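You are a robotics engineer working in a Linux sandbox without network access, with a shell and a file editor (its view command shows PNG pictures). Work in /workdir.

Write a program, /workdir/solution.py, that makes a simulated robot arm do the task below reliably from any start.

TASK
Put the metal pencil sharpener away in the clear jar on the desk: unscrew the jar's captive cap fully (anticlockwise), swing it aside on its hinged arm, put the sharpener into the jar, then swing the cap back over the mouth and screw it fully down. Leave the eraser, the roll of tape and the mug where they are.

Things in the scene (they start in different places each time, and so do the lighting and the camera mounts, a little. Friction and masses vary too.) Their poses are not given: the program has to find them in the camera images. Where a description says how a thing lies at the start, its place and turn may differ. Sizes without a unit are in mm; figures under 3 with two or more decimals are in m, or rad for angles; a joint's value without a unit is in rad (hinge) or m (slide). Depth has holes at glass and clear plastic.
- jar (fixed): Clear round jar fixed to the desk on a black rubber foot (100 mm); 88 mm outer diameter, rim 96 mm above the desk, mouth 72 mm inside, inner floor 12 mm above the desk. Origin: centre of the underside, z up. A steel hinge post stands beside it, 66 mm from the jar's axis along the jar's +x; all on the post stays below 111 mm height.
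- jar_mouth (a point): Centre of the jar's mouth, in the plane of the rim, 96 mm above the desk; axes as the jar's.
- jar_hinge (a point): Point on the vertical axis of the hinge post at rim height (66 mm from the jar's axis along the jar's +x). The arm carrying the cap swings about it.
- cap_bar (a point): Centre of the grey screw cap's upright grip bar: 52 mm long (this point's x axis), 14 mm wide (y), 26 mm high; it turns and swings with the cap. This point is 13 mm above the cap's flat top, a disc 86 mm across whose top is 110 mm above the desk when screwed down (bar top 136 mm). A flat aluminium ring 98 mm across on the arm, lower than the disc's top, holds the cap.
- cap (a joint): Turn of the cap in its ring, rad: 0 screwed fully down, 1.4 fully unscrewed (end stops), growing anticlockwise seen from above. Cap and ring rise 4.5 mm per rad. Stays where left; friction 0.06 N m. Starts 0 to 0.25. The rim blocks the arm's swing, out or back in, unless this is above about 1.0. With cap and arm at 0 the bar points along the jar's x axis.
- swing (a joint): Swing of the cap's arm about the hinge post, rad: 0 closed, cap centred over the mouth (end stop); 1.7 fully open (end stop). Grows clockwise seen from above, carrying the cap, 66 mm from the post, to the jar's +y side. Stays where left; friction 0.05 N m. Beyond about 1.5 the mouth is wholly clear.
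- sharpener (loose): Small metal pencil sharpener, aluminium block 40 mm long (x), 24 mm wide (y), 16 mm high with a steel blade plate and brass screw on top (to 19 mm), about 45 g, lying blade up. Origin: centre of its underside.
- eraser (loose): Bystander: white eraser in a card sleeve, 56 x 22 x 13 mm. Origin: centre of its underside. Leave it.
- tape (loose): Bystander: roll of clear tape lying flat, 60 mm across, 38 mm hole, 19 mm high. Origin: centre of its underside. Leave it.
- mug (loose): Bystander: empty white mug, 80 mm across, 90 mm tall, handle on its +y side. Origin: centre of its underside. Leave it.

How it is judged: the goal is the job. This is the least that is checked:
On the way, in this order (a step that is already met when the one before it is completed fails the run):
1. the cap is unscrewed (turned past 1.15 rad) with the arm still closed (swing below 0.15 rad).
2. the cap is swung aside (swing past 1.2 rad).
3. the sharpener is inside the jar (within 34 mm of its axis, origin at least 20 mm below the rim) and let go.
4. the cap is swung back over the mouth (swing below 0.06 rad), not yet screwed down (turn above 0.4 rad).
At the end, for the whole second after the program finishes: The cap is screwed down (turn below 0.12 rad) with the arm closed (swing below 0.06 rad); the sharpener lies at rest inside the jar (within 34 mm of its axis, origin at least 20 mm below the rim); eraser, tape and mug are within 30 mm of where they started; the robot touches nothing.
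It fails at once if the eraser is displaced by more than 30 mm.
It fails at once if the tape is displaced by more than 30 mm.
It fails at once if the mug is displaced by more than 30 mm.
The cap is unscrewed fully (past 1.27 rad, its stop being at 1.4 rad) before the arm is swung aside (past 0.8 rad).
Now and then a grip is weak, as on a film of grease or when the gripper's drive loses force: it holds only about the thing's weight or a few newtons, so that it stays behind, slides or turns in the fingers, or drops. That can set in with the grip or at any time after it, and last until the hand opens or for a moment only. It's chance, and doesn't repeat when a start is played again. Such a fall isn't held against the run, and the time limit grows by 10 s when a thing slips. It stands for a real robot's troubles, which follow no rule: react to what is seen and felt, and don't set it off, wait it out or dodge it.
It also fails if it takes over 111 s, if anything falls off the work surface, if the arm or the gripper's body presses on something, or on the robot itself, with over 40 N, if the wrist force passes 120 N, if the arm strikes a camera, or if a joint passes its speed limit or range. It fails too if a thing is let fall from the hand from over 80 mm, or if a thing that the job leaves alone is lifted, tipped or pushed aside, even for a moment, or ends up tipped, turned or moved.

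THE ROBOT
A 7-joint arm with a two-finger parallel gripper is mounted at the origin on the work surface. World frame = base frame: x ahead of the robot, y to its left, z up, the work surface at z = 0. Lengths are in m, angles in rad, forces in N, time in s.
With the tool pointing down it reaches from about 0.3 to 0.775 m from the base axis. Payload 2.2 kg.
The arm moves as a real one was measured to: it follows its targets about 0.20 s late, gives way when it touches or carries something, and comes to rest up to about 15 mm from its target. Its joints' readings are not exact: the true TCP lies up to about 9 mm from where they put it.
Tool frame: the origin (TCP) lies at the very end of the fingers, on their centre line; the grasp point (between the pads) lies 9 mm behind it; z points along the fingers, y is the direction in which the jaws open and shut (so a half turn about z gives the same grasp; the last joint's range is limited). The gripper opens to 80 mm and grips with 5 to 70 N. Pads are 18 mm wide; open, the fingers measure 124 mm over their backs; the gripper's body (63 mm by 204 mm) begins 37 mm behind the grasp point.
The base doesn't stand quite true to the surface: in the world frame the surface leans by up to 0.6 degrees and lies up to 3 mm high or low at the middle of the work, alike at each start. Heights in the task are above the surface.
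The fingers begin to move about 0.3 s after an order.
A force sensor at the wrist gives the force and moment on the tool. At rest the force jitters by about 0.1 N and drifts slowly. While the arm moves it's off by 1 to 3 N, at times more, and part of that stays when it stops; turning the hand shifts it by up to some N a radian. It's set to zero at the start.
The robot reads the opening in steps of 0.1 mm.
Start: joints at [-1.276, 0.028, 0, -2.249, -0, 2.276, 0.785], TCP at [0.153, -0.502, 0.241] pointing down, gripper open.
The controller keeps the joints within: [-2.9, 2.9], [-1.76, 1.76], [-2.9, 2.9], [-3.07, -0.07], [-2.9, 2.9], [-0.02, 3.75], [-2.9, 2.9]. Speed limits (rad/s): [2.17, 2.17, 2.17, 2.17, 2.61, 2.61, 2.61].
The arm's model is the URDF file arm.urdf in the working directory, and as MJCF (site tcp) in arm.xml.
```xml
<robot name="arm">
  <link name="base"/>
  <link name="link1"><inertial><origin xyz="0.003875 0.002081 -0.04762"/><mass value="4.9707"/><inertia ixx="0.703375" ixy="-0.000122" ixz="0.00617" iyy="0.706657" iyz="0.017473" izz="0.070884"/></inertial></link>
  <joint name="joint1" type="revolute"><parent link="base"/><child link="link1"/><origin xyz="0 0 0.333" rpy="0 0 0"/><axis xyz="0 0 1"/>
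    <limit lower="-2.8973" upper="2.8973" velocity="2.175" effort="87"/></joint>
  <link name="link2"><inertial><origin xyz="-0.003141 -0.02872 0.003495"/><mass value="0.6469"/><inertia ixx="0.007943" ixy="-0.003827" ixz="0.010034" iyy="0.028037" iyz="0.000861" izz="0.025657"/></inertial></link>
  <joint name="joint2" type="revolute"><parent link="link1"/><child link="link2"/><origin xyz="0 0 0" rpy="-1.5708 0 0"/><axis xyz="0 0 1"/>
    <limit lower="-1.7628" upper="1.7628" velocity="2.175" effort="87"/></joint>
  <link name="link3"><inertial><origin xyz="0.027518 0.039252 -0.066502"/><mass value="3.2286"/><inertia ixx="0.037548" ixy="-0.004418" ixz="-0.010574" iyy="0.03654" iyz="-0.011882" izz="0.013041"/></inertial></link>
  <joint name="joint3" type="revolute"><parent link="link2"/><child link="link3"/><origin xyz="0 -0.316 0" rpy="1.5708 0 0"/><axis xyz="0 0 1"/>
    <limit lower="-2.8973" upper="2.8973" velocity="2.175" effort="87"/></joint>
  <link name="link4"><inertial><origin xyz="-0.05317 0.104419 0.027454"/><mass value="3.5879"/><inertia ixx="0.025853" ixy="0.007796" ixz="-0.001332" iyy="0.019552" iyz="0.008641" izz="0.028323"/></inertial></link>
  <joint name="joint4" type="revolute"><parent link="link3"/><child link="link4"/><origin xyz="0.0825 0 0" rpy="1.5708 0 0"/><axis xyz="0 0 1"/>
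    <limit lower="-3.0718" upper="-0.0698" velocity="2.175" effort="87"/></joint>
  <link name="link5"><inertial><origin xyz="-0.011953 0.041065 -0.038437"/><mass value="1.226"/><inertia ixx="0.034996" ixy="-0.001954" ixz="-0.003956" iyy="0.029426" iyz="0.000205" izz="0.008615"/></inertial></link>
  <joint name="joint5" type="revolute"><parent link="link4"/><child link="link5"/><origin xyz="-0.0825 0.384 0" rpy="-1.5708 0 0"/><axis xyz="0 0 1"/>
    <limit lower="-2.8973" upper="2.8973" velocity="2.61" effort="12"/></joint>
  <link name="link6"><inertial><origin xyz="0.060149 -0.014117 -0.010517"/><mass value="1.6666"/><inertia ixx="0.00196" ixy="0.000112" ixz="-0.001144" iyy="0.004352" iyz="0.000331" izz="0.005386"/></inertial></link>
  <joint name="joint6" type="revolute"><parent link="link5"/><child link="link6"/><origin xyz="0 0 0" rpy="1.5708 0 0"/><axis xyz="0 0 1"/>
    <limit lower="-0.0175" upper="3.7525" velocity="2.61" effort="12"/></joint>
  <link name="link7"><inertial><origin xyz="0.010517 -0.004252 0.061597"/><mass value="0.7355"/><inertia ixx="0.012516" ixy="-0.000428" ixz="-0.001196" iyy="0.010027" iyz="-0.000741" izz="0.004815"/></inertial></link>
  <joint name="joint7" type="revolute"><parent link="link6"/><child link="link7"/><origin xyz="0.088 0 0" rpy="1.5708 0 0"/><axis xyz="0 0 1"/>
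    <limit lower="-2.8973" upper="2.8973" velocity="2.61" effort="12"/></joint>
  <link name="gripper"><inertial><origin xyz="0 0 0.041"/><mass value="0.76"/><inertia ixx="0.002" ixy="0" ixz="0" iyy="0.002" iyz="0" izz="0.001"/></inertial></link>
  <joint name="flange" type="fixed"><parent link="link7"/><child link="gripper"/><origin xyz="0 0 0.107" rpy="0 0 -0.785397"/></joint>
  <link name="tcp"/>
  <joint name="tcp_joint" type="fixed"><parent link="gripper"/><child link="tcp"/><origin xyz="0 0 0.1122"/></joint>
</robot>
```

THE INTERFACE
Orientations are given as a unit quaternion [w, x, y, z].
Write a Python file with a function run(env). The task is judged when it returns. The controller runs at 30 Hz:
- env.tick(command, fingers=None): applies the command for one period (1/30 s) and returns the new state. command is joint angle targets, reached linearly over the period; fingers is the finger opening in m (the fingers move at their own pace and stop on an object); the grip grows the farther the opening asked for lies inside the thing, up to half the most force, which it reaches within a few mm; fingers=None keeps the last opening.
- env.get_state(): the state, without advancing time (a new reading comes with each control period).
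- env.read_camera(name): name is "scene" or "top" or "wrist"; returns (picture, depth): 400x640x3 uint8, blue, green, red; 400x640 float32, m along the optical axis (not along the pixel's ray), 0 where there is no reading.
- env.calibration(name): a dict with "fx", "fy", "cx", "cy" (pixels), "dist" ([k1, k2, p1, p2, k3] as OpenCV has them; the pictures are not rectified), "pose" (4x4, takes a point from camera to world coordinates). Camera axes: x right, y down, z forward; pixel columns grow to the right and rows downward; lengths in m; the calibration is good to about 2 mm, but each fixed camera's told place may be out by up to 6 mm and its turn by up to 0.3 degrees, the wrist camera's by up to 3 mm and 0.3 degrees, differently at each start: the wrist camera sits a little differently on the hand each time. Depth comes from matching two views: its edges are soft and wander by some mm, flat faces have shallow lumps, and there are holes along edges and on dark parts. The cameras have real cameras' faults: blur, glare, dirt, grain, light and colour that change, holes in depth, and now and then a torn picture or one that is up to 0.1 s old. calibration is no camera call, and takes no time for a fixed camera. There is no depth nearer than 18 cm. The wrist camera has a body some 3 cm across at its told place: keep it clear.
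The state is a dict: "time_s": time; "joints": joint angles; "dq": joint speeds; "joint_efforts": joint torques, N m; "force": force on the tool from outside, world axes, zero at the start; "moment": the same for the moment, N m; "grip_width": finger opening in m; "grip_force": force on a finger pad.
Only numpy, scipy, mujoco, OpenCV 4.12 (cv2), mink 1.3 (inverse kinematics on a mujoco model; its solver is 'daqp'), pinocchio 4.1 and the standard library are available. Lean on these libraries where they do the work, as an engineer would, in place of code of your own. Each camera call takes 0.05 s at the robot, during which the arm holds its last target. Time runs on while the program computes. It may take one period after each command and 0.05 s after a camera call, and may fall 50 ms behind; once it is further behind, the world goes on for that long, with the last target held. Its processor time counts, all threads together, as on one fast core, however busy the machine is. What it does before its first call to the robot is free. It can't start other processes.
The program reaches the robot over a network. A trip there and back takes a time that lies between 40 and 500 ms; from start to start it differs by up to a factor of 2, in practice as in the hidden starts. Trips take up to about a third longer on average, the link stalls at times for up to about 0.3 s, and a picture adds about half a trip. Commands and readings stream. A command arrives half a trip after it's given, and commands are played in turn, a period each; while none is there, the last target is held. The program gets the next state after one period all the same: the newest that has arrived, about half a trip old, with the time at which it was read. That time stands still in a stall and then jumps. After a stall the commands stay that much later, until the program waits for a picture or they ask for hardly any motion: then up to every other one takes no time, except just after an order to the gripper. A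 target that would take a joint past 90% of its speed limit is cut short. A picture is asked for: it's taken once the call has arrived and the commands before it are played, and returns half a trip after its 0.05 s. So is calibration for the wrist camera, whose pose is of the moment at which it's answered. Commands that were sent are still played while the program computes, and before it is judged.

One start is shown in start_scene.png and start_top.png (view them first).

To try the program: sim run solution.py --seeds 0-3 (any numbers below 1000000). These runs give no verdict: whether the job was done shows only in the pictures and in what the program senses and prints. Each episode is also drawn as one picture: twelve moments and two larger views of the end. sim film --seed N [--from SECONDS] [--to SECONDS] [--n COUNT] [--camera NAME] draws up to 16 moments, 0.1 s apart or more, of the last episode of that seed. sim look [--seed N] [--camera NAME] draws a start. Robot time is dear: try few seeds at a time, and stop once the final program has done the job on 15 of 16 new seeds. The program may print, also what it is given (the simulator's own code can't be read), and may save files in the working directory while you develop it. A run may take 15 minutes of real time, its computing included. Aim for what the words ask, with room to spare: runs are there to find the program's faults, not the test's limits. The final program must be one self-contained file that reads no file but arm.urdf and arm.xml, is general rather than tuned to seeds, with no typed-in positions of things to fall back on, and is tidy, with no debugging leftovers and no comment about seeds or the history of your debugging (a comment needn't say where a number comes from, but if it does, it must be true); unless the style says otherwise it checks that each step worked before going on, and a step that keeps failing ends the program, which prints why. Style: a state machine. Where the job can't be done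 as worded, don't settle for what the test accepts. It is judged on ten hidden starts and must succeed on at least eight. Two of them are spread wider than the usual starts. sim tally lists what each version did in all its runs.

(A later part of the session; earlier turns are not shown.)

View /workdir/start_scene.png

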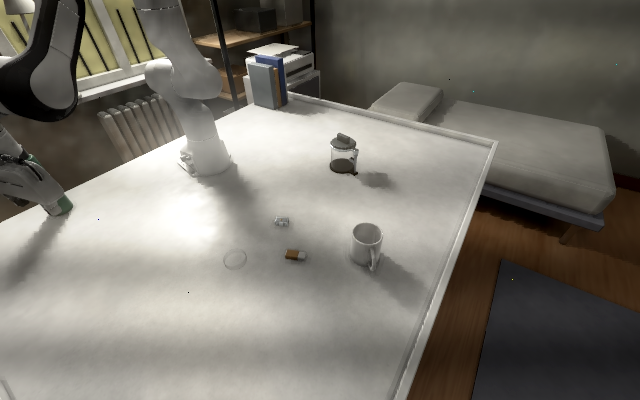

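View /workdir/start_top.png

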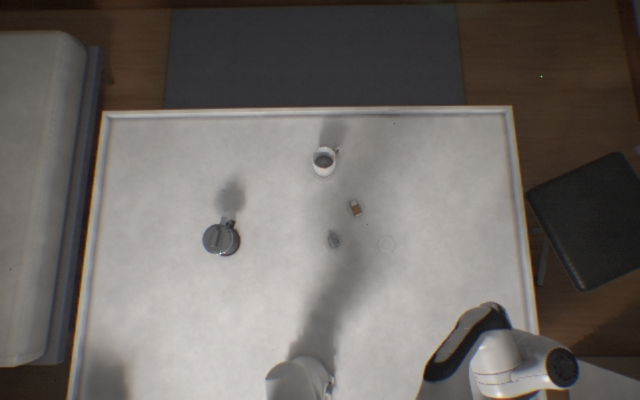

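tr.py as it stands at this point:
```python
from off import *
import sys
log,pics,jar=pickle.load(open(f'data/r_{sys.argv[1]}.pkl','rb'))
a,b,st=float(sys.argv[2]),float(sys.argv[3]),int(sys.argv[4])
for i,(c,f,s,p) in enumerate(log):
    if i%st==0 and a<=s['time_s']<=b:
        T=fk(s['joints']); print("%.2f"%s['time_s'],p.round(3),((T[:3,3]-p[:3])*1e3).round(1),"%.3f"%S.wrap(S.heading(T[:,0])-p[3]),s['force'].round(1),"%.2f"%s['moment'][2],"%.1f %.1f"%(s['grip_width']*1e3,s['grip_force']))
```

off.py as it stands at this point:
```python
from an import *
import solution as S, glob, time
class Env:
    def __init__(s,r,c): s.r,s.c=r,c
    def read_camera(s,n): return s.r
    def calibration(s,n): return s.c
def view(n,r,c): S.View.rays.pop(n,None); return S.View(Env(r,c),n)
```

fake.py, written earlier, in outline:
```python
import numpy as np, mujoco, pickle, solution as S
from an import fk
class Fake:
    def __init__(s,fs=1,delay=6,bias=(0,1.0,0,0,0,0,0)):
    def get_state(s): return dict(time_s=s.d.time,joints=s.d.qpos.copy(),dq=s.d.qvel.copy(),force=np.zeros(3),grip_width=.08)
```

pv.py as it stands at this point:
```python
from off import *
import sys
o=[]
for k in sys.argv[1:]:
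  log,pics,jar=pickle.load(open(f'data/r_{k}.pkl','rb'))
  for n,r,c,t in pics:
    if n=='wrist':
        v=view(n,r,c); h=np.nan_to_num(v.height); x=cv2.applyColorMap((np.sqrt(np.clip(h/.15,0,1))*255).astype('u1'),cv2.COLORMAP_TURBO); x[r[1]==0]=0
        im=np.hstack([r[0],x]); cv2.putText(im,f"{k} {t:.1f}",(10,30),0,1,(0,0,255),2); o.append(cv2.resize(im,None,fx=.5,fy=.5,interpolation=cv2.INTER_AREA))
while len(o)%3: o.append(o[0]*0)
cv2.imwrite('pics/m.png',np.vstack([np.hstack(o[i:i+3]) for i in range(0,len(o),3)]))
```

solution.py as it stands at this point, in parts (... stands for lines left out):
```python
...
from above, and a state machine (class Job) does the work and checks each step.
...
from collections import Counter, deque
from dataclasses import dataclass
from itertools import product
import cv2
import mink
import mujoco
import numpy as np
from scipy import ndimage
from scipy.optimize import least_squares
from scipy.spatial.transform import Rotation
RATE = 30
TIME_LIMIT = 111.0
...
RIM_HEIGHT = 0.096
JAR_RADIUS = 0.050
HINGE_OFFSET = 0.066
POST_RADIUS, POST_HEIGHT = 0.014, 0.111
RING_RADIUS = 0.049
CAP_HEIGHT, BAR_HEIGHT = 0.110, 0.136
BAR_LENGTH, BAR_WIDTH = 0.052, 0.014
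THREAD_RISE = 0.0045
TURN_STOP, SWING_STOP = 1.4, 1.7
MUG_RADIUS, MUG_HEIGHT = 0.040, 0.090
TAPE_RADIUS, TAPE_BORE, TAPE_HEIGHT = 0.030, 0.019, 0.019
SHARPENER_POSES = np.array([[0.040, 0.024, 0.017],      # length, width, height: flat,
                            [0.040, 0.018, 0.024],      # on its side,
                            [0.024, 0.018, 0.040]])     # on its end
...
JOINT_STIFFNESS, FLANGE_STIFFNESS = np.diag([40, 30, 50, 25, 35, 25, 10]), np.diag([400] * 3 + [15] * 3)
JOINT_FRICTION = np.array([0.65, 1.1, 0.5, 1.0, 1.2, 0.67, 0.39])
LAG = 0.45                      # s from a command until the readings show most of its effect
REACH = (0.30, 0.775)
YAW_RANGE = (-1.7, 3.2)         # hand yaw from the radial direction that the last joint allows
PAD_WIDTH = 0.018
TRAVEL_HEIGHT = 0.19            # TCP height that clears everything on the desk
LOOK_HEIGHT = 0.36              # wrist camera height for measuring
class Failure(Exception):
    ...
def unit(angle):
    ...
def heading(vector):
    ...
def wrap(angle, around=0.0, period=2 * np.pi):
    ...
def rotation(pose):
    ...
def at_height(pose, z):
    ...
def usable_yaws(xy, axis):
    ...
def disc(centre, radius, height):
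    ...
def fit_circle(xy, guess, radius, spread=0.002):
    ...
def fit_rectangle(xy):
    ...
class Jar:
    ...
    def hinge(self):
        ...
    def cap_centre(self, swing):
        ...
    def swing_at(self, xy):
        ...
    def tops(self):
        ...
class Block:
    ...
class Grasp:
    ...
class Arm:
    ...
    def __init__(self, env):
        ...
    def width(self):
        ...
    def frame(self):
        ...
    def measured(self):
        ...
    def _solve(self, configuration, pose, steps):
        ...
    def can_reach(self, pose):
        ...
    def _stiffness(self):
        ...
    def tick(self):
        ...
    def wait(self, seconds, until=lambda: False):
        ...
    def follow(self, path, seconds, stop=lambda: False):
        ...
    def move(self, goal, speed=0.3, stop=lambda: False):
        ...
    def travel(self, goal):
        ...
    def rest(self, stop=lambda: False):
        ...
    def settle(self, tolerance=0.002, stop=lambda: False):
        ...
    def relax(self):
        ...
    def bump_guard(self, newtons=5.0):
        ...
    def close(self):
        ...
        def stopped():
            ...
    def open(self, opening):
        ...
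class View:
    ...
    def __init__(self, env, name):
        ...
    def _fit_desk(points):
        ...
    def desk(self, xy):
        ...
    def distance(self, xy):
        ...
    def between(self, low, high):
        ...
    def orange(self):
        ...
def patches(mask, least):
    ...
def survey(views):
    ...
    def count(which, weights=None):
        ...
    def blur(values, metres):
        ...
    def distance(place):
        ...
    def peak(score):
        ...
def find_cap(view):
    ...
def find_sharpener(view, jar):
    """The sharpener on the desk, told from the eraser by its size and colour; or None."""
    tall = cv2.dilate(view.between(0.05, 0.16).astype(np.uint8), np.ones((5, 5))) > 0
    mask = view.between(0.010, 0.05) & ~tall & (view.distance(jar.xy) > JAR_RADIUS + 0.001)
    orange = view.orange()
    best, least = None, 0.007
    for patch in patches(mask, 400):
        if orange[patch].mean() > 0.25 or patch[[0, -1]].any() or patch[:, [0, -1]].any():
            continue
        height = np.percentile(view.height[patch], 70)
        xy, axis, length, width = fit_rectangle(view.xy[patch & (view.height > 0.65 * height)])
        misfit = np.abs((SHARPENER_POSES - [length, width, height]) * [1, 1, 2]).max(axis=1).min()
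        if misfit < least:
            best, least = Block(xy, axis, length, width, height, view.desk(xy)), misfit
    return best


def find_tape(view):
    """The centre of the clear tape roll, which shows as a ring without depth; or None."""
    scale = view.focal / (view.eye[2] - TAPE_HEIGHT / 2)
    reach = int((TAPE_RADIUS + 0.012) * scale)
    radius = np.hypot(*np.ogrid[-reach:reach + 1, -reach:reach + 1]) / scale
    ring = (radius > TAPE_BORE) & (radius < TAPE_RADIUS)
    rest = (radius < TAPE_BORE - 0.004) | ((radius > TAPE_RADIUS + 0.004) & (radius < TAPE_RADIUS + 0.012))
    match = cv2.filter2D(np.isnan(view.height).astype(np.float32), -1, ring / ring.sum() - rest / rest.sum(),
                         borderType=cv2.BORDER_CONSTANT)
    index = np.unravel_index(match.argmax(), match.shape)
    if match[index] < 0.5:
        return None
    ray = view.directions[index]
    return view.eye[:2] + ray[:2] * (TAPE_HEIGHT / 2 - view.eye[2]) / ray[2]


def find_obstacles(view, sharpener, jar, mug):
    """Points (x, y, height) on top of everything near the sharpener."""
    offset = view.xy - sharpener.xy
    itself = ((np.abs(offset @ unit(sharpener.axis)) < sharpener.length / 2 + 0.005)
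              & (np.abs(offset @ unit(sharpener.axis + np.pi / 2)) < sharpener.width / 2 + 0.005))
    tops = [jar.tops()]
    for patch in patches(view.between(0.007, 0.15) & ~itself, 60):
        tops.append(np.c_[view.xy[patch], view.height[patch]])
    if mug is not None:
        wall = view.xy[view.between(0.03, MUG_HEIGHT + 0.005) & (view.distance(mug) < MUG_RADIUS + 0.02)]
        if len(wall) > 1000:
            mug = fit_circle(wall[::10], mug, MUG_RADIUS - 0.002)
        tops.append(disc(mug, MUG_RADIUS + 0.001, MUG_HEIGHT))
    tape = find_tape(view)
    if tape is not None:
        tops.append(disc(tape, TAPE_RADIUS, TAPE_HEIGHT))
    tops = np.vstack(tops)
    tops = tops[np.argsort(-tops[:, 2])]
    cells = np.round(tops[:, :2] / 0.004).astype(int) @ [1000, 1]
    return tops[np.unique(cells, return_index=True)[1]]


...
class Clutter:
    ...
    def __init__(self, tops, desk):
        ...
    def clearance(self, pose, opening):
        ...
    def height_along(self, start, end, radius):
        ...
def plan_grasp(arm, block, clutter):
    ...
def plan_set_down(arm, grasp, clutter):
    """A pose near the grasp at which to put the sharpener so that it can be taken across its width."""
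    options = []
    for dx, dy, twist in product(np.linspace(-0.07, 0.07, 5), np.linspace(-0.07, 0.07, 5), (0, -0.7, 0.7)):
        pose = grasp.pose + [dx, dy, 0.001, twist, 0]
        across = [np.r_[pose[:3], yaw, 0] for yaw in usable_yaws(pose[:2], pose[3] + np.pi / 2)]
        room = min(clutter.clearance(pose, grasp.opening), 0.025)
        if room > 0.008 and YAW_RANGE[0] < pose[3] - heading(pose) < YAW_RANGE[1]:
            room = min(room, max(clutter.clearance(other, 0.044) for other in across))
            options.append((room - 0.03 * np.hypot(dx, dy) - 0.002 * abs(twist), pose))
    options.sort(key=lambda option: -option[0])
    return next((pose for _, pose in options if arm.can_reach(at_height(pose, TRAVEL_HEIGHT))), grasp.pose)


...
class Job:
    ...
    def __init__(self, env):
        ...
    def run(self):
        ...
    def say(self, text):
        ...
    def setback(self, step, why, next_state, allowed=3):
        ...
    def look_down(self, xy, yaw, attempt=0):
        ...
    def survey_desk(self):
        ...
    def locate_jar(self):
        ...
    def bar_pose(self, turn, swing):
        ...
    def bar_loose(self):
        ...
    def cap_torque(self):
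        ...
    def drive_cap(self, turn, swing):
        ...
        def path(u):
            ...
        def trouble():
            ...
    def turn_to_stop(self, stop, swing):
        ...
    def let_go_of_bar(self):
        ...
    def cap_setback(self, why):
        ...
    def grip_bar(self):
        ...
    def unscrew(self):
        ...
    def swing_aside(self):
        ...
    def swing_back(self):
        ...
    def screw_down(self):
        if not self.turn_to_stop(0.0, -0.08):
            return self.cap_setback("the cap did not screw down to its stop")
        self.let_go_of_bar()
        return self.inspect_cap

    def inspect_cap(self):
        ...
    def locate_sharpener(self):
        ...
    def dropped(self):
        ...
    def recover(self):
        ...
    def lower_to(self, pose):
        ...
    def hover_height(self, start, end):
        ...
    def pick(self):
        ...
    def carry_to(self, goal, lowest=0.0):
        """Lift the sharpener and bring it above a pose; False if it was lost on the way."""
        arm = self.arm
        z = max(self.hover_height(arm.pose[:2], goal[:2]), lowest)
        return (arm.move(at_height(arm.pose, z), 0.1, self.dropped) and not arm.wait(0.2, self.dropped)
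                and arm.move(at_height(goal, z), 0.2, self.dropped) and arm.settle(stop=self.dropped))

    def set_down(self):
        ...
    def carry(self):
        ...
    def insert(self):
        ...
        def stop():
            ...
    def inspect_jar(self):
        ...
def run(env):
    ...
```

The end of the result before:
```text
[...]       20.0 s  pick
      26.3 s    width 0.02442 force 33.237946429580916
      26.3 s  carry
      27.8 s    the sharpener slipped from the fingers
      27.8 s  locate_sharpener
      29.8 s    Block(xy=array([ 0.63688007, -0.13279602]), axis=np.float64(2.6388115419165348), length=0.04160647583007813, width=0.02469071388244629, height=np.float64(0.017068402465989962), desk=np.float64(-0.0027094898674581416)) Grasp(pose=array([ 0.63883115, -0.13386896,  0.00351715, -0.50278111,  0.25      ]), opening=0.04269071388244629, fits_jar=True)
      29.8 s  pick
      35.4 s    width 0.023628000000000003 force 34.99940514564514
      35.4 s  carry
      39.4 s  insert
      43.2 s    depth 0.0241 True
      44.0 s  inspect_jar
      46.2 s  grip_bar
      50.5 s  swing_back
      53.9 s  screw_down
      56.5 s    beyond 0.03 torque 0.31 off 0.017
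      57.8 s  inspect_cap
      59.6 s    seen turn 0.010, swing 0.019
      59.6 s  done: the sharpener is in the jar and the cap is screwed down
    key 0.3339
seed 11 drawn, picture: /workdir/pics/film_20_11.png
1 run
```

```bash
cd /workdir; python tr.py 0.3443 24 31 4; echo; python tr.py 0.3339 25 28.5 2; python pv.py 0.3443 0.3373 0.3339; sim film --seed 0 --from 24 --to 30 --n 8 --camera scene
```

View /workdir/pics/m.png

```text
24.00 [ 0.703 -0.083  0.149 -1.265  0.5  ] [ 1.4 -0.1 17.1] -0.002 [ 0.1 -1.1 -3. ] -0.01 49.0 0.0
24.13 [ 0.703 -0.083  0.133 -1.265  0.5  ] [ 1.6 -0.1 29.5] -0.001 [ 0.3 -0.9 -2.6] -0.02 49.0 0.0
24.27 [ 0.703 -0.083  0.115 -1.265  0.5  ] [ 1.7  0.  40.6] -0.000 [ 0.8 -1.  -2.3] -0.01 49.0 0.0
24.39 [ 0.703 -0.083  0.095 -1.265  0.5  ] [ 1.4  0.3 48.4] 0.001 [-0.3 -0.7 -2.7] -0.01 49.0 0.0
24.53 [ 0.703 -0.083  0.076 -1.265  0.5  ] [ 0.4  0.6 48.6] 0.002 [ 0.1 -1.9 -2.1] -0.01 49.0 0.0
24.67 [ 0.703 -0.083  0.059 -1.265  0.5  ] [-0.8  0.5 44.4] 0.002 [-0.4 -0.5 -2.9] -0.01 49.0 0.0
24.79 [ 0.703 -0.083  0.048 -1.265  0.5  ] [-1.4  0.4 37.1] 0.003 [-0.7 -1.8 -3.1] -0.01 49.0 0.0
24.93 [ 0.703 -0.083  0.041 -1.265  0.5  ] [-1.6  0.4 24.5] 0.003 [ 0.1 -0.5 -3.6] -0.01 49.0 0.0
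25.07 [ 0.703 -0.083  0.039 -1.265  0.5  ] [-1.3  0.3 12.6] 0.003 [ 0.7 -0.9 -3.7] -0.02 49.0 0.0
25.20 [ 0.703 -0.083  0.039 -1.265  0.5  ] [-0.5  0.3  3.9] 0.002 [ 0.4 -1.3 -3.2] -0.00 49.0 0.0
25.32 [ 0.703 -0.083  0.039 -1.265  0.5  ] [0.4 0.2 0.3] 0.002 [ 0.  -1.  -3.3] -0.01 49.0 0.0
25.46 [ 0.703 -0.083  0.039 -1.265  0.5  ] [ 1.4  0.2 -0. ] 0.001 [ 0.1 -0.8 -3.3] -0.01 49.0 0.0
25.60 [ 0.703 -0.083  0.039 -1.265  0.5  ] [2.2 0.1 0.7] 0.000 [ 0.4 -1.3 -3.1] -0.01 49.0 0.0
25.73 [ 0.703 -0.083  0.039 -1.265  0.5  ] [2.5 0.1 0.9] 0.000 [ 0.2 -1.1 -2.9] -0.01 49.0 0.0
25.87 [ 0.703 -0.083  0.039 -1.265  0.5  ] [2.4 0.1 0.9] 0.000 [ 0.3 -1.1 -3. ] -0.00 49.0 0.0
26.00 [ 0.703 -0.083  0.039 -1.265  0.5  ] [2.  0.1 0.5] 0.001 [ 0.3 -1.1 -3. ] -0.00 49.0 0.0
26.13 [ 0.703 -0.083  0.039 -1.265  0.5  ] [1.7 0.1 0.2] 0.001 [ 0.3 -1.1 -3.2] -0.01 49.0 0.0
26.27 [ 0.703 -0.083  0.039 -1.265  0.5  ] [1.7 0.1 0.5] 0.001 [ 0.3 -1.1 -3. ] -0.01 49.0 0.0
26.40 [ 0.703 -0.083  0.033 -1.265  0.5  ] [1.7 0.1 6.4] 0.001 [ 0.3 -1.  -3. ] -0.01 49.0 0.0
26.52 [ 0.703 -0.083  0.021 -1.265  0.5  ] [ 1.7  0.1 18.2] 0.001 [ 0.3 -0.9 -2.9] -0.01 49.0 0.0
26.67 [ 0.703 -0.083  0.012 -1.265  0.5  ] [ 1.3  0.  25.7] 0.001 [ 0.5 -0.6 -2.3] -0.01 49.0 0.0
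26.80 [ 0.703 -0.083  0.009 -1.265  0.5  ] [ 0.3  0.1 20.1] 0.001 [-0.3 -1.2 -2.6] -0.00 49.0 0.0
26.92 [ 0.703 -0.083  0.009 -1.265  0.5  ] [-0.7  0.3 10. ] 0.002 [ 0.2 -0.5 -3.6] -0.02 49.0 0.0
26.92 [ 0.703 -0.083  0.009 -1.265  0.5  ] [-0.7  0.3 10. ] 0.002 [ 0.2 -0.5 -3.6] -0.02 49.0 0.0
27.19 [ 0.703 -0.083  0.009 -1.265  0.5  ] [ 0.   0.  -1.1] 0.002 [ 0.1 -1.  -3. ] -0.01 49.0 0.0
27.32 [ 0.703 -0.083  0.009 -1.265  0.5  ] [ 1.3 -0.  -0.1] 0.000 [ 0.6 -0.7 -3.1] -0.01 49.0 0.0
27.47 [ 0.703 -0.083  0.009 -1.265  0.5  ] [ 1.9 -0.1  0.5] -0.000 [ 0.4 -0.9 -3. ] -0.00 49.0 0.0
27.60 [ 0.703 -0.083  0.009 -1.265  0.5  ] [ 2.  -0.1  0.5] -0.001 [ 0.3 -1.1 -3.1] -0.01 49.0 0.0
27.73 [ 0.703 -0.083  0.009 -1.265  0.5  ] [ 2.  -0.1  0.5] -0.001 [ 0.3 -0.9 -3.1] -0.01 49.0 0.0
27.87 [ 0.703 -0.083  0.009 -1.265  0.5  ] [ 2.  -0.1  0.5] -0.001 [ 0.3 -1.1 -3.1] -0.01 42.8 0.0
27.99 [ 0.703 -0.083  0.009 -1.265  0.5  ] [ 2.  -0.1  0.5] -0.001 [ 0.4 -1.1 -3.3] -0.01 30.8 0.2
28.13 [ 0.703 -0.083  0.009 -1.265  0.5  ] [ 2.1 -0.1  0.7] -0.001 [ 0.4 -0.8 -3. ] 0.01 26.1 30.0
28.26 [ 0.703 -0.083  0.009 -1.265  0.5  ] [ 2.1 -0.1  0.7] -0.001 [ 0.3 -0.7 -3.2] 0.00 26.0 30.0
28.40 [ 0.703 -0.083  0.01  -1.265  0.5  ] [ 2.2 -0.1  0.3] -0.001 [ 0.4 -0.9 -3. ] -0.00 26.0 30.0
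28.53 [ 0.703 -0.083  0.013 -1.265  0.5  ] [ 2.2 -0.1 -3.4] -0.001 [ 0.5 -0.8 -2.9] -0.01 26.0 30.0
28.67 [ 0.703 -0.083  0.023 -1.265  0.5  ] [  2.2  -0.1 -13. ] -0.001 [ 0.5 -0.9 -3.3] -0.00 26.0 30.0
28.80 [ 0.703 -0.083  0.039 -1.265  0.5  ] [  2.   -0.3 -28.1] -0.001 [ 0.3 -1.1 -3.9] -0.01 26.0 30.0
28.93 [ 0.703 -0.083  0.06  -1.265  0.5  ] [  2.4  -0.6 -44.6] -0.001 [ 0.6 -0.7 -4.4] -0.01 26.0 30.0
29.06 [ 0.703 -0.083  0.084 -1.265  0.5  ] [  3.8  -1.  -58. ] -0.002 [ 0.4 -0.6 -3.7] -0.01 26.0 30.0
29.20 [ 0.703 -0.083  0.109 -1.265  0.5  ] [  5.8  -1.2 -62.6] -0.003 [ 0.2 -2.3 -4.2] -0.01 26.0 30.0
29.33 [ 0.703 -0.083  0.131 -1.265  0.5  ] [  7.2  -1.2 -60.5] -0.004 [ 0.8 -0.8 -2.8] -0.01 26.0 30.0
29.47 [ 0.703 -0.083  0.148 -1.265  0.5  ] [  7.6  -1.1 -51.7] -0.004 [ 0.2 -0.6 -3.6] -0.01 26.0 30.0
29.60 [ 0.703 -0.083  0.16  -1.265  0.5  ] [  7.1  -0.9 -38. ] -0.004 [-0.5 -0.2 -4.4] -0.00 26.0 30.0
29.73 [ 0.703 -0.083  0.165 -1.265  0.5  ] [  5.9  -0.7 -22.3] -0.004 [-0.1 -0.7 -3.6] -0.02 26.0 30.0
29.87 [ 0.703 -0.083  0.165 -1.265  0.5  ] [ 4.5 -0.6 -8.7] -0.003 [ 0.2 -1.  -3.4] -0.01 26.0 30.0
30.00 [ 0.703 -0.083  0.165 -1.265  0.5  ] [ 3.1 -0.4 -1.1] -0.003 [ 0.3 -0.9 -3.8] -0.01 26.0 30.0
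30.12 [ 0.703 -0.083  0.165 -1.263  0.499] [ 2.4 -0.7  0.6] -0.004 [ 0.2 -1.  -3.2] -0.01 26.0 30.0
30.15 [ 0.698 -0.077  0.165 -1.227  0.484] [ 6.5 -7.2  0.6] -0.039 [ 0.1 -1.2 -3.3] -0.01 26.0 30.0
30.40 [ 0.686 -0.057  0.165 -1.12   0.437] [ 18.  -26.6  -0.9] -0.145 [ 0.5 -1.  -3.7] -0.02 26.0 30.0
30.53 [ 0.665 -0.025  0.165 -0.943  0.36 ] [ 39.1 -58.8  -1. ] -0.322 [ 0.5 -1.4 -3.4] -0.01 26.0 30.0
30.67 [ 0.638  0.016  0.165 -0.72   0.263] [ 65.8 -96.6  -2. ] -0.529 [ 0.2 -1.7 -3.3] -0.01 26.0 30.0
30.80 [ 0.611  0.057  0.165 -0.493  0.163] [  90.  -126.8   -4.4] -0.693 [ 0.1 -1.2 -3.5] -0.02 26.0 30.0
30.93 [ 0.588  0.092  0.165 -0.301  0.08 ] [ 102.6 -137.1   -7.2] -0.757 [-0.8 -2.1 -2.2] -0.01 26.0 30.0

25.03 [ 0.642 -0.131  0.004 -0.521  0.25 ] [-2.   0.8  5.4] 0.002 [ 0.7  1.1 -0.4] 0.01 49.4 0.0
25.11 [ 0.642 -0.131  0.004 -0.521  0.25 ] [-1.9  0.7  1.6] 0.002 [ 0.4  0.5 -0.6] 0.01 49.4 0.0
25.18 [ 0.642 -0.131  0.004 -0.521  0.25 ] [-1.5  0.5 -0.1] 0.001 [ 0.5  0.5 -0. ] 0.01 49.4 0.0
25.24 [ 0.642 -0.131  0.004 -0.521  0.25 ] [-0.9  0.3 -0.5] 0.001 [0.4 0.5 0.5] 0.00 49.4 0.0
25.31 [ 0.642 -0.131  0.004 -0.521  0.25 ] [-0.3  0.2 -0.2] 0.001 [0.2 0.4 0.5] 0.01 49.4 0.0
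25.38 [ 0.642 -0.131  0.004 -0.521  0.25 ] [0.3 0.  0.3] 0.001 [0.2 0.7 0.3] 0.01 49.4 0.0
25.44 [ 0.642 -0.131  0.004 -0.521  0.25 ] [ 0.7 -0.   0.6] 0.001 [0.2 0.6 0.4] 0.02 49.4 0.0
25.51 [ 0.642 -0.131  0.004 -0.521  0.25 ] [ 0.9 -0.1  0.7] 0.001 [0.3 0.6 0.4] 0.01 49.4 0.0
25.57 [ 0.642 -0.131  0.004 -0.521  0.25 ] [ 0.9 -0.1  0.7] 0.001 [0.4 0.8 0.5] 0.01 49.4 0.0
25.64 [ 0.642 -0.131  0.004 -0.521  0.25 ] [ 0.9 -0.1  0.7] 0.001 [0.4 0.9 0.4] 0.02 49.4 0.0
25.71 [ 0.642 -0.131  0.004 -0.521  0.25 ] [ 0.9 -0.1  0.7] 0.001 [0.5 0.9 0.5] 0.01 49.4 0.0
25.77 [ 0.642 -0.131  0.004 -0.521  0.25 ] [ 0.9 -0.1  0.7] 0.001 [0.4 0.7 0.5] 0.01 49.2 0.0
25.84 [ 0.642 -0.131  0.004 -0.521  0.25 ] [ 0.9 -0.1  0.7] 0.001 [0.4 0.6 0.6] 0.01 45.3 0.0
25.91 [ 0.642 -0.131  0.004 -0.521  0.25 ] [ 0.9 -0.1  0.7] 0.001 [0.4 0.8 0.6] 0.01 39.3 0.0
25.98 [ 0.642 -0.131  0.004 -0.521  0.25 ] [ 0.9 -0.1  0.7] 0.001 [0.2 0.8 0.6] 0.01 32.9 0.0
26.04 [ 0.642 -0.131  0.004 -0.521  0.25 ] [ 0.9 -0.1  0.7] 0.001 [0.4 0.9 0.5] 0.01 26.3 0.8
26.11 [ 0.642 -0.131  0.004 -0.521  0.25 ] [ 0.9 -0.1  0.7] 0.001 [0.3 0.9 0.6] 0.01 24.4 33.2
26.18 [ 0.642 -0.131  0.004 -0.521  0.25 ] [ 0.9 -0.1  0.7] 0.001 [0.3 0.8 0.6] 0.01 24.4 33.2
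26.24 [ 0.642 -0.131  0.004 -0.521  0.25 ] [ 0.9 -0.1  0.7] 0.001 [0.3 0.7 0.6] 0.01 24.4 33.2
26.31 [ 0.642 -0.131  0.004 -0.521  0.25 ] [ 0.9 -0.1  0.7] 0.001 [0.3 0.7 0.6] 0.01 24.4 33.2
26.38 [ 0.642 -0.131  0.004 -0.521  0.25 ] [ 0.9 -0.1  0.3] 0.001 [0.4 0.6 0.5] 0.02 24.4 33.2
26.44 [ 0.642 -0.131  0.005 -0.521  0.25 ] [ 0.9 -0.1 -1. ] 0.001 [0.4 0.8 0.5] 0.01 24.4 33.2
26.50 [ 0.642 -0.131  0.008 -0.521  0.25 ] [ 0.9 -0.1 -3.7] 0.001 [0.4 0.7 0.7] 0.01 24.4 33.2
26.57 [ 0.642 -0.131  0.012 -0.521  0.25 ] [ 0.9 -0.1 -8. ] 0.001 [0.3 0.7 1. ] 0.02 23.9 8.3
26.64 [ 0.642 -0.131  0.018 -0.521  0.25 ] [  0.9  -0.1 -14. ] 0.001 [0.5 0.8 0.7] 0.02 24.0 3.1
26.71 [ 0.642 -0.131  0.026 -0.521  0.25 ] [  0.8  -0.2 -21.6] 0.001 [ 0.4  0.8 -0. ] 0.01 24.0 2.9
26.77 [ 0.642 -0.131  0.035 -0.521  0.25 ] [  0.6  -0.3 -30.3] 0.001 [ 0.5  1.1 -0.2] 0.02 24.0 2.9
26.84 [ 0.642 -0.131  0.046 -0.521  0.25 ] [  0.7  -0.5 -39.3] 0.000 [ 0.1  1.  -0.4] 0.01 24.0 2.9
26.91 [ 0.642 -0.131  0.057 -0.521  0.25 ] [  1.1  -0.7 -48. ] -0.000 [ 0.1  1.2 -0.5] 0.01 23.9 2.9
26.98 [ 0.642 -0.131  0.07  -0.521  0.25 ] [  1.7  -1.  -55.5] -0.001 [ 0.4  1.  -0.7] 0.01 23.6 2.9
27.04 [ 0.642 -0.131  0.082 -0.521  0.25 ] [  2.6  -1.3 -61.5] -0.001 [ 0.4  0.5 -0.4] 0.01 12.8 0.0
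27.11 [ 0.642 -0.131  0.082 -0.521  0.25 ] [  3.6  -1.6 -52.8] -0.001 [0.7 0.6 0. ] 0.00 3.3 0.0
27.18 [ 0.642 -0.131  0.082 -0.521  0.25 ] [  4.6  -1.8 -42.5] -0.002 [ 1.2  0.9 -0.1] 0.01 0.8 0.0
27.24 [ 0.642 -0.131  0.082 -0.521  0.25 ] [  5.5  -1.9 -30.9] -0.002 [ 0.6  0.3 -0.3] 0.01 0.4 0.0
27.31 [ 0.642 -0.131  0.082 -0.521  0.25 ] [  6.1  -1.9 -18.4] -0.002 [ 0.5 -0.5  0.9] 0.01 0.4 0.0
27.37 [ 0.642 -0.131  0.082 -0.521  0.25 ] [ 6.3 -1.8 -8.4] -0.001 [ 0.6 -0.   0.9] 0.02 0.4 0.0
27.44 [ 0.642 -0.131  0.082 -0.521  0.25 ] [ 5.5 -1.4  0.7] -0.001 [0.3 1.4 1.5] 0.01 0.4 0.0
27.51 [ 0.642 -0.131  0.082 -0.521  0.25 ] [ 4.1 -0.9  4.7] -0.001 [0.2 0.7 1.4] 0.01 0.4 0.0
27.57 [ 0.642 -0.131  0.082 -0.521  0.25 ] [ 2.6 -0.5  5.6] -0.000 [0.  0.6 0.5] 0.01 0.4 0.0
27.64 [ 0.642 -0.131  0.082 -0.521  0.25 ] [ 1.  -0.2  4.7] -0.000 [0.4 0.1 0.6] 0.01 0.4 0.0
27.71 [ 0.642 -0.131  0.082 -0.521  0.25 ] [-0.4  0.1  3.4] 0.000 [0.4 0.8 0.3] 0.00 0.4 0.0
27.77 [ 0.642 -0.131  0.082 -0.521  0.25 ] [-1.3  0.3  2.6] 0.000 [0.1 1.  0.6] 0.01 0.4 0.0
27.84 [ 0.642 -0.131  0.082 -0.521  0.25 ] [-1.7  0.4  2.1] 0.000 [0.2 0.6 0.6] 0.01 0.4 0.0
27.91 [ 0.642 -0.131  0.085 -0.521  0.25 ] [-1.8  0.4 -0.1] 0.000 [0.5 1.  0.4] 0.01 0.4 0.0
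27.98 [ 0.642 -0.131  0.091 -0.521  0.25 ] [-1.8  0.4 -6.7] 0.000 [0.4 1.  0.5] 0.01 0.4 0.0
28.04 [ 0.642 -0.131  0.103 -0.521  0.25 ] [ -1.8   0.4 -18.2] 0.000 [0.5 0.9 0.5] 0.02 0.4 0.0
28.11 [ 0.642 -0.131  0.118 -0.521  0.25 ] [ -1.8   0.4 -33.8] 0.000 [0.5 0.9 0.5] 0.01 0.4 0.0
28.17 [ 0.642 -0.131  0.136 -0.521  0.25 ] [ -1.8   0.4 -51.7] 0.000 [0.6 1.  0.1] 0.01 0.4 0.0
28.24 [ 0.642 -0.131  0.154 -0.521  0.25 ] [ -1.4   0.3 -68.6] -0.000 [ 0.2  0.8 -0.4] 0.01 0.4 0.0
28.31 [ 0.642 -0.131  0.17  -0.521  0.25 ] [ -0.8   0.  -80.7] -0.001 [ 0.   1.1 -0.5] 0.02 2.1 0.0
28.38 [ 0.642 -0.131  0.181 -0.521  0.25 ] [ -0.1  -0.5 -84.9] -0.001 [-0.   1.  -1.9] 0.01 7.4 0.0
28.44 [ 0.642 -0.131  0.188 -0.521  0.25 ] [  0.8  -1.  -79.6] -0.001 [ 0.7  1.7 -2.4] 0.01 13.7 0.0
picture: /workdir/pics/part_0_0.png
```

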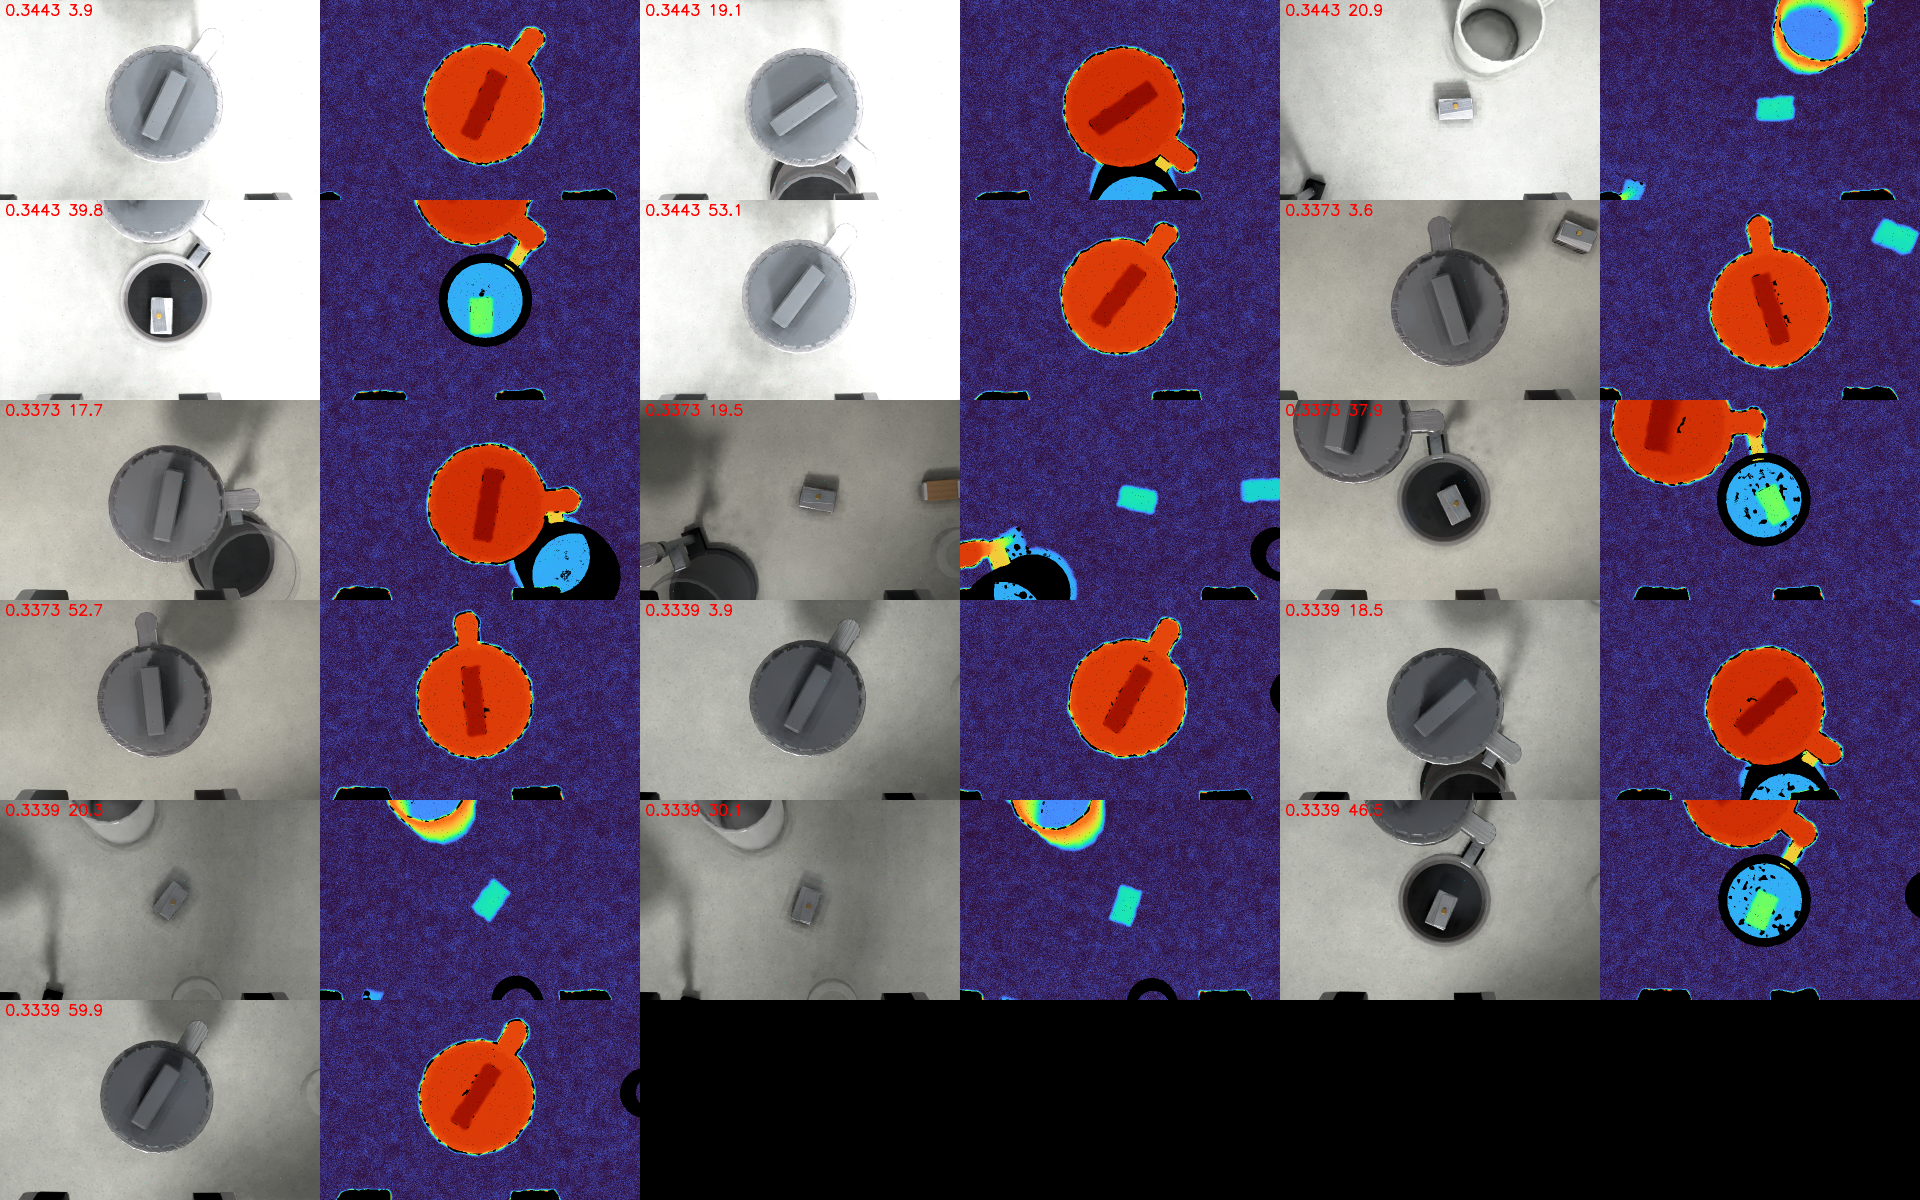

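```bash
cd /workdir; python - <<'E'
s=open('solution.py').read()
a=s.index("def find_tape"); b=s.index("def find_obstacles")
s=s[:a]+'''def find_tape(view):
    """The centre of the clear tape roll, which shows as a ring without depth; or None."""
    scale = view.focal / (view.eye[2] - TAPE_HEIGHT / 2)
    reach = int((TAPE_RADIUS + 0.012) * scale)
    radius = np.hypot(*np.ogrid[-reach:reach + 1, -reach:reach + 1]) / scale
    holes = np.isnan(view.height).astype(np.float32)

    def share_of_holes(shape):
        found, seen = (cv2.filter2D(image, -1, shape / shape.sum(), borderType=cv2.BORDER_CONSTANT)
                       for image in (holes, np.ones_like(holes)))
        return found / np.maximum(seen, 0.45)

    ring = (radius > TAPE_BORE) & (radius < TAPE_RADIUS)
    bore, outside = radius < TAPE_BORE - 0.004, np.abs(radius - TAPE_RADIUS - 0.008) < 0.004
    match = share_of_holes(ring) - share_of_holes(bore) - share_of_holes(outside)
    index = np.unravel_index(match.argmax(), match.shape)
    if match[index] < 0.5:
        return None
    ray = view.directions[index]
    return view.eye[:2] + ray[:2] * (TAPE_HEIGHT / 2 - view.eye[2]) / ray[2]


'''+s[b:]
s=s.replace('''    mask = view.between(0.010, 0.05) & ~tall & (view.distance(jar.xy) > JAR_RADIUS + 0.001)
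''','''    mask = view.between(0.010, 0.05) & ~tall
    mask &= (view.distance(jar.xy) > JAR_RADIUS + 0.001) & (view.distance(jar.hinge) > POST_RADIUS)
''')
s=s.replace('''            return self.cap_setback("the cap did not screw down to its stop")
''','''            return self.cap_setback("the cap did not screw down to its stop")
        self.drive_cap(0.005, -0.12)    # torque on the stop swings the arm open within its play: press it shut
''')
s=s.replace("at_height(arm.pose, z), 0.1, self.dropped","at_height(arm.pose, z), 0.07, self.dropped")
s=s.replace("np.linspace(-0.07, 0.07, 5), np.linspace(-0.07, 0.07, 5)","np.linspace(-0.06, 0.06, 5), np.linspace(-0.06, 0.06, 5)")
open('solution.py','w').write(s)
E
cat > plan.py <<'E'
from off import *
from fake import Fake
a=S.Arm(Fake()); 
for k,i in (('0.3443',2),('0.3339',2),('0.3373',2),('0.3269',2)):
    log,pics,jar=pickle.load(open(f'data/r_{k}.pkl','rb')); jar=S.Jar(**jar)
    mug=S.survey([view(*p[:3]) for p in pics[:2]])[1]
    v=view(*pics[2+i][:3]); b=S.find_sharpener(v,jar); t=time.time(); c=S.Clutter(S.find_obstacles(v,b,jar,mug),b.desk)
    wall=v.xy[v.between(.03,.095)&(v.distance(mug)<.06)]
    print(k,mug,S.fit_circle(wall[::10],mug,.038) if len(wall)>1000 else None,b.xy,S.find_tape(v),time.time()-t)
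    a.move(np.r_[b.xy-.04*S.unit(S.heading(b.xy)),.25,S.heading(b.xy),.33]); t=time.time(); g=S.plan_grasp(a,b,c); print('  ',g,c.clearance(g.pose,g.opening),time.time()-t)
rg=np.random.default_rng(0)
jar=S.Jar(np.array([.52,.15]),0,0)
for what,ds in (('mug',(.07,.08,.09,.11,.13)),('jar',(.066,.075,.085,.1,.12,.14))):
  for d in ds:
    R=[]
    for n in range(24):
        mug=np.array([.76,-.1]); jar.yaw=rg.uniform(-.6,.6)
        xy=mug+d*S.unit(np.pi+rg.uniform(-1,1)) if what=='mug' else jar.xy+d*S.unit(-1.57+rg.uniform(-.9,.9))
        b=S.Block(xy,rg.uniform(0,np.pi),.041,.025,.017,0); c=S.Clutter(np.vstack([jar.tops(),S.disc(mug,.041,.09)]),0)
        a.pose=np.r_[xy-.04*S.unit(S.heading(xy)),.25,S.heading(xy),.33]; a._solve(a.planned,a.pose,20)
        g=S.plan_grasp(a,b,c)
        if g is None: R.append('X'); continue
        r="%d"%(min(c.clearance(g.pose,g.opening),.03)*1e3)
        if not g.fits_jar:
            t=time.time();p=S.plan_set_down(a,g,c);t=time.time()-t; b2=S.Block(p[:2]-.009*np.sin(p[4])*S.unit(p[3]),p[3]+np.pi/2,.041,.025,.017,0); g2=S.plan_grasp(a,b2,c)
            r='L'+r+'>'+('X' if g2 is None else ('' if g2.fits_jar else 'L')+"%d"%(min(c.clearance(g2.pose,g2.opening),.03)*1e3))
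        R.append(r)
    print(what,d,' '.join(R))
print(t)
E
python plan.py
```

View /workdir/pics/part_0_0.png

```text
0.3443 [ 0.7785 -0.1198] [ 0.7774 -0.1222] [ 0.7016 -0.0793] None 0.20668935775756836
   Grasp(pose=array([ 0.7029, -0.0834,  0.0092, -1.2648,  0.5   ]), opening=0.04899733352661132, fits_jar=True) 0.012567605025982807 0.045403242111206055
0.3339 [ 0.7523 -0.0847] [ 0.753  -0.0906] [ 0.6396 -0.1296] [ 0.5216 -0.1408] 0.19872689247131348
   Grasp(pose=array([ 0.6416, -0.1307,  0.0036, -0.5214,  0.25  ]), opening=0.04938389778137207, fits_jar=True) 0.016723750578133433 0.04271578788757324
0.3373 [ 0.7227 -0.1336] None [ 0.5385 -0.0819] [ 0.459  -0.2373] 0.20471501350402832
   Grasp(pose=array([ 0.5385, -0.0819,  0.0054,  1.2538,  0.    ]), opening=0.042126731872558595, fits_jar=True) 0.0269293329347815 0.03527235984802246
0.3269 [ 0.762 -0.105] None [ 0.4742 -0.1453] None 0.24690508842468262
   Grasp(pose=array([ 0.4742, -0.1453,  0.004 ,  1.0619,  0.    ]), opening=0.042433868408203124, fits_jar=True) 0.1237866454352305 0.025957345962524414
mug 0.07 13 5 L12>14 12 16 L12>27 12 L12>30 12 L12>30 11 L12>25 L11>30 6 L16>18 12 L12>30 12 L14>21 10 6 12 12 9
mug 0.08 21 17 17 17 L17>26 17 13 L17>26 L23>30 13 17 17 L17>29 17 17 17 17 L17>19 11 L17>30 13 L17>24 L14>30 17
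mug 0.09 18 21 17 17 23 L16>30 L22>30 17 14 16 L22>30 L22>30 16 22 18 22 13 24 17 21 22 16 19 L18>26
mug 0.11 26 30 26 27 21 23 28 30 L30>30 L30>28 15 L26>29 24 30 16 30 L30>29 30 30 21 30 15 26 26
mug 0.13 17 L18>30 16 16 18 26 26 21 21 30 22 20 19 18 15 30 15 30 L18>30 14 16 24 19 16
jar 0.066 6 X L3>29 3 4 3 L4>17 X L3>27 3 6 L7>16 X L3>26 3 L3>25 L4>21 3 4 X L3>20 7 L6>17 5
jar 0.075 13 7 8 X 11 7 16 15 5 L13>16 X 7 L14>14 X X 7 15 16 12 7 15 L15>20 L11>20 L16>21
jar 0.085 9 14 L13>30 L11>29 15 10 9 12 L17>27 L15>30 10 L12>28 20 L17>23 15 16 9 L9>17 22 13 7 L16>20 13 12
jar 0.1 19 30 15 L18>30 L19>21 18 19 L18>26 22 20 L26>30 19 27 L16>30 15 L20>23 L20>24 15 L17>15 L20>30 13 19 L19>30 L30>30
jar 0.12 23 L30>25 L20>30 30 L30>30 28 30 26 20 19 19 27 L30>30 15 26 15 L24>30 L19>30 23 L18>22 21 20 15 L23>26
jar 0.14 16 L20>30 22 25 L30>30 19 17 19 25 L16>27 30 L20>30 17 22 L30>28 18 20 19 22 25 18 21 20 23
0.0873558521270752
```

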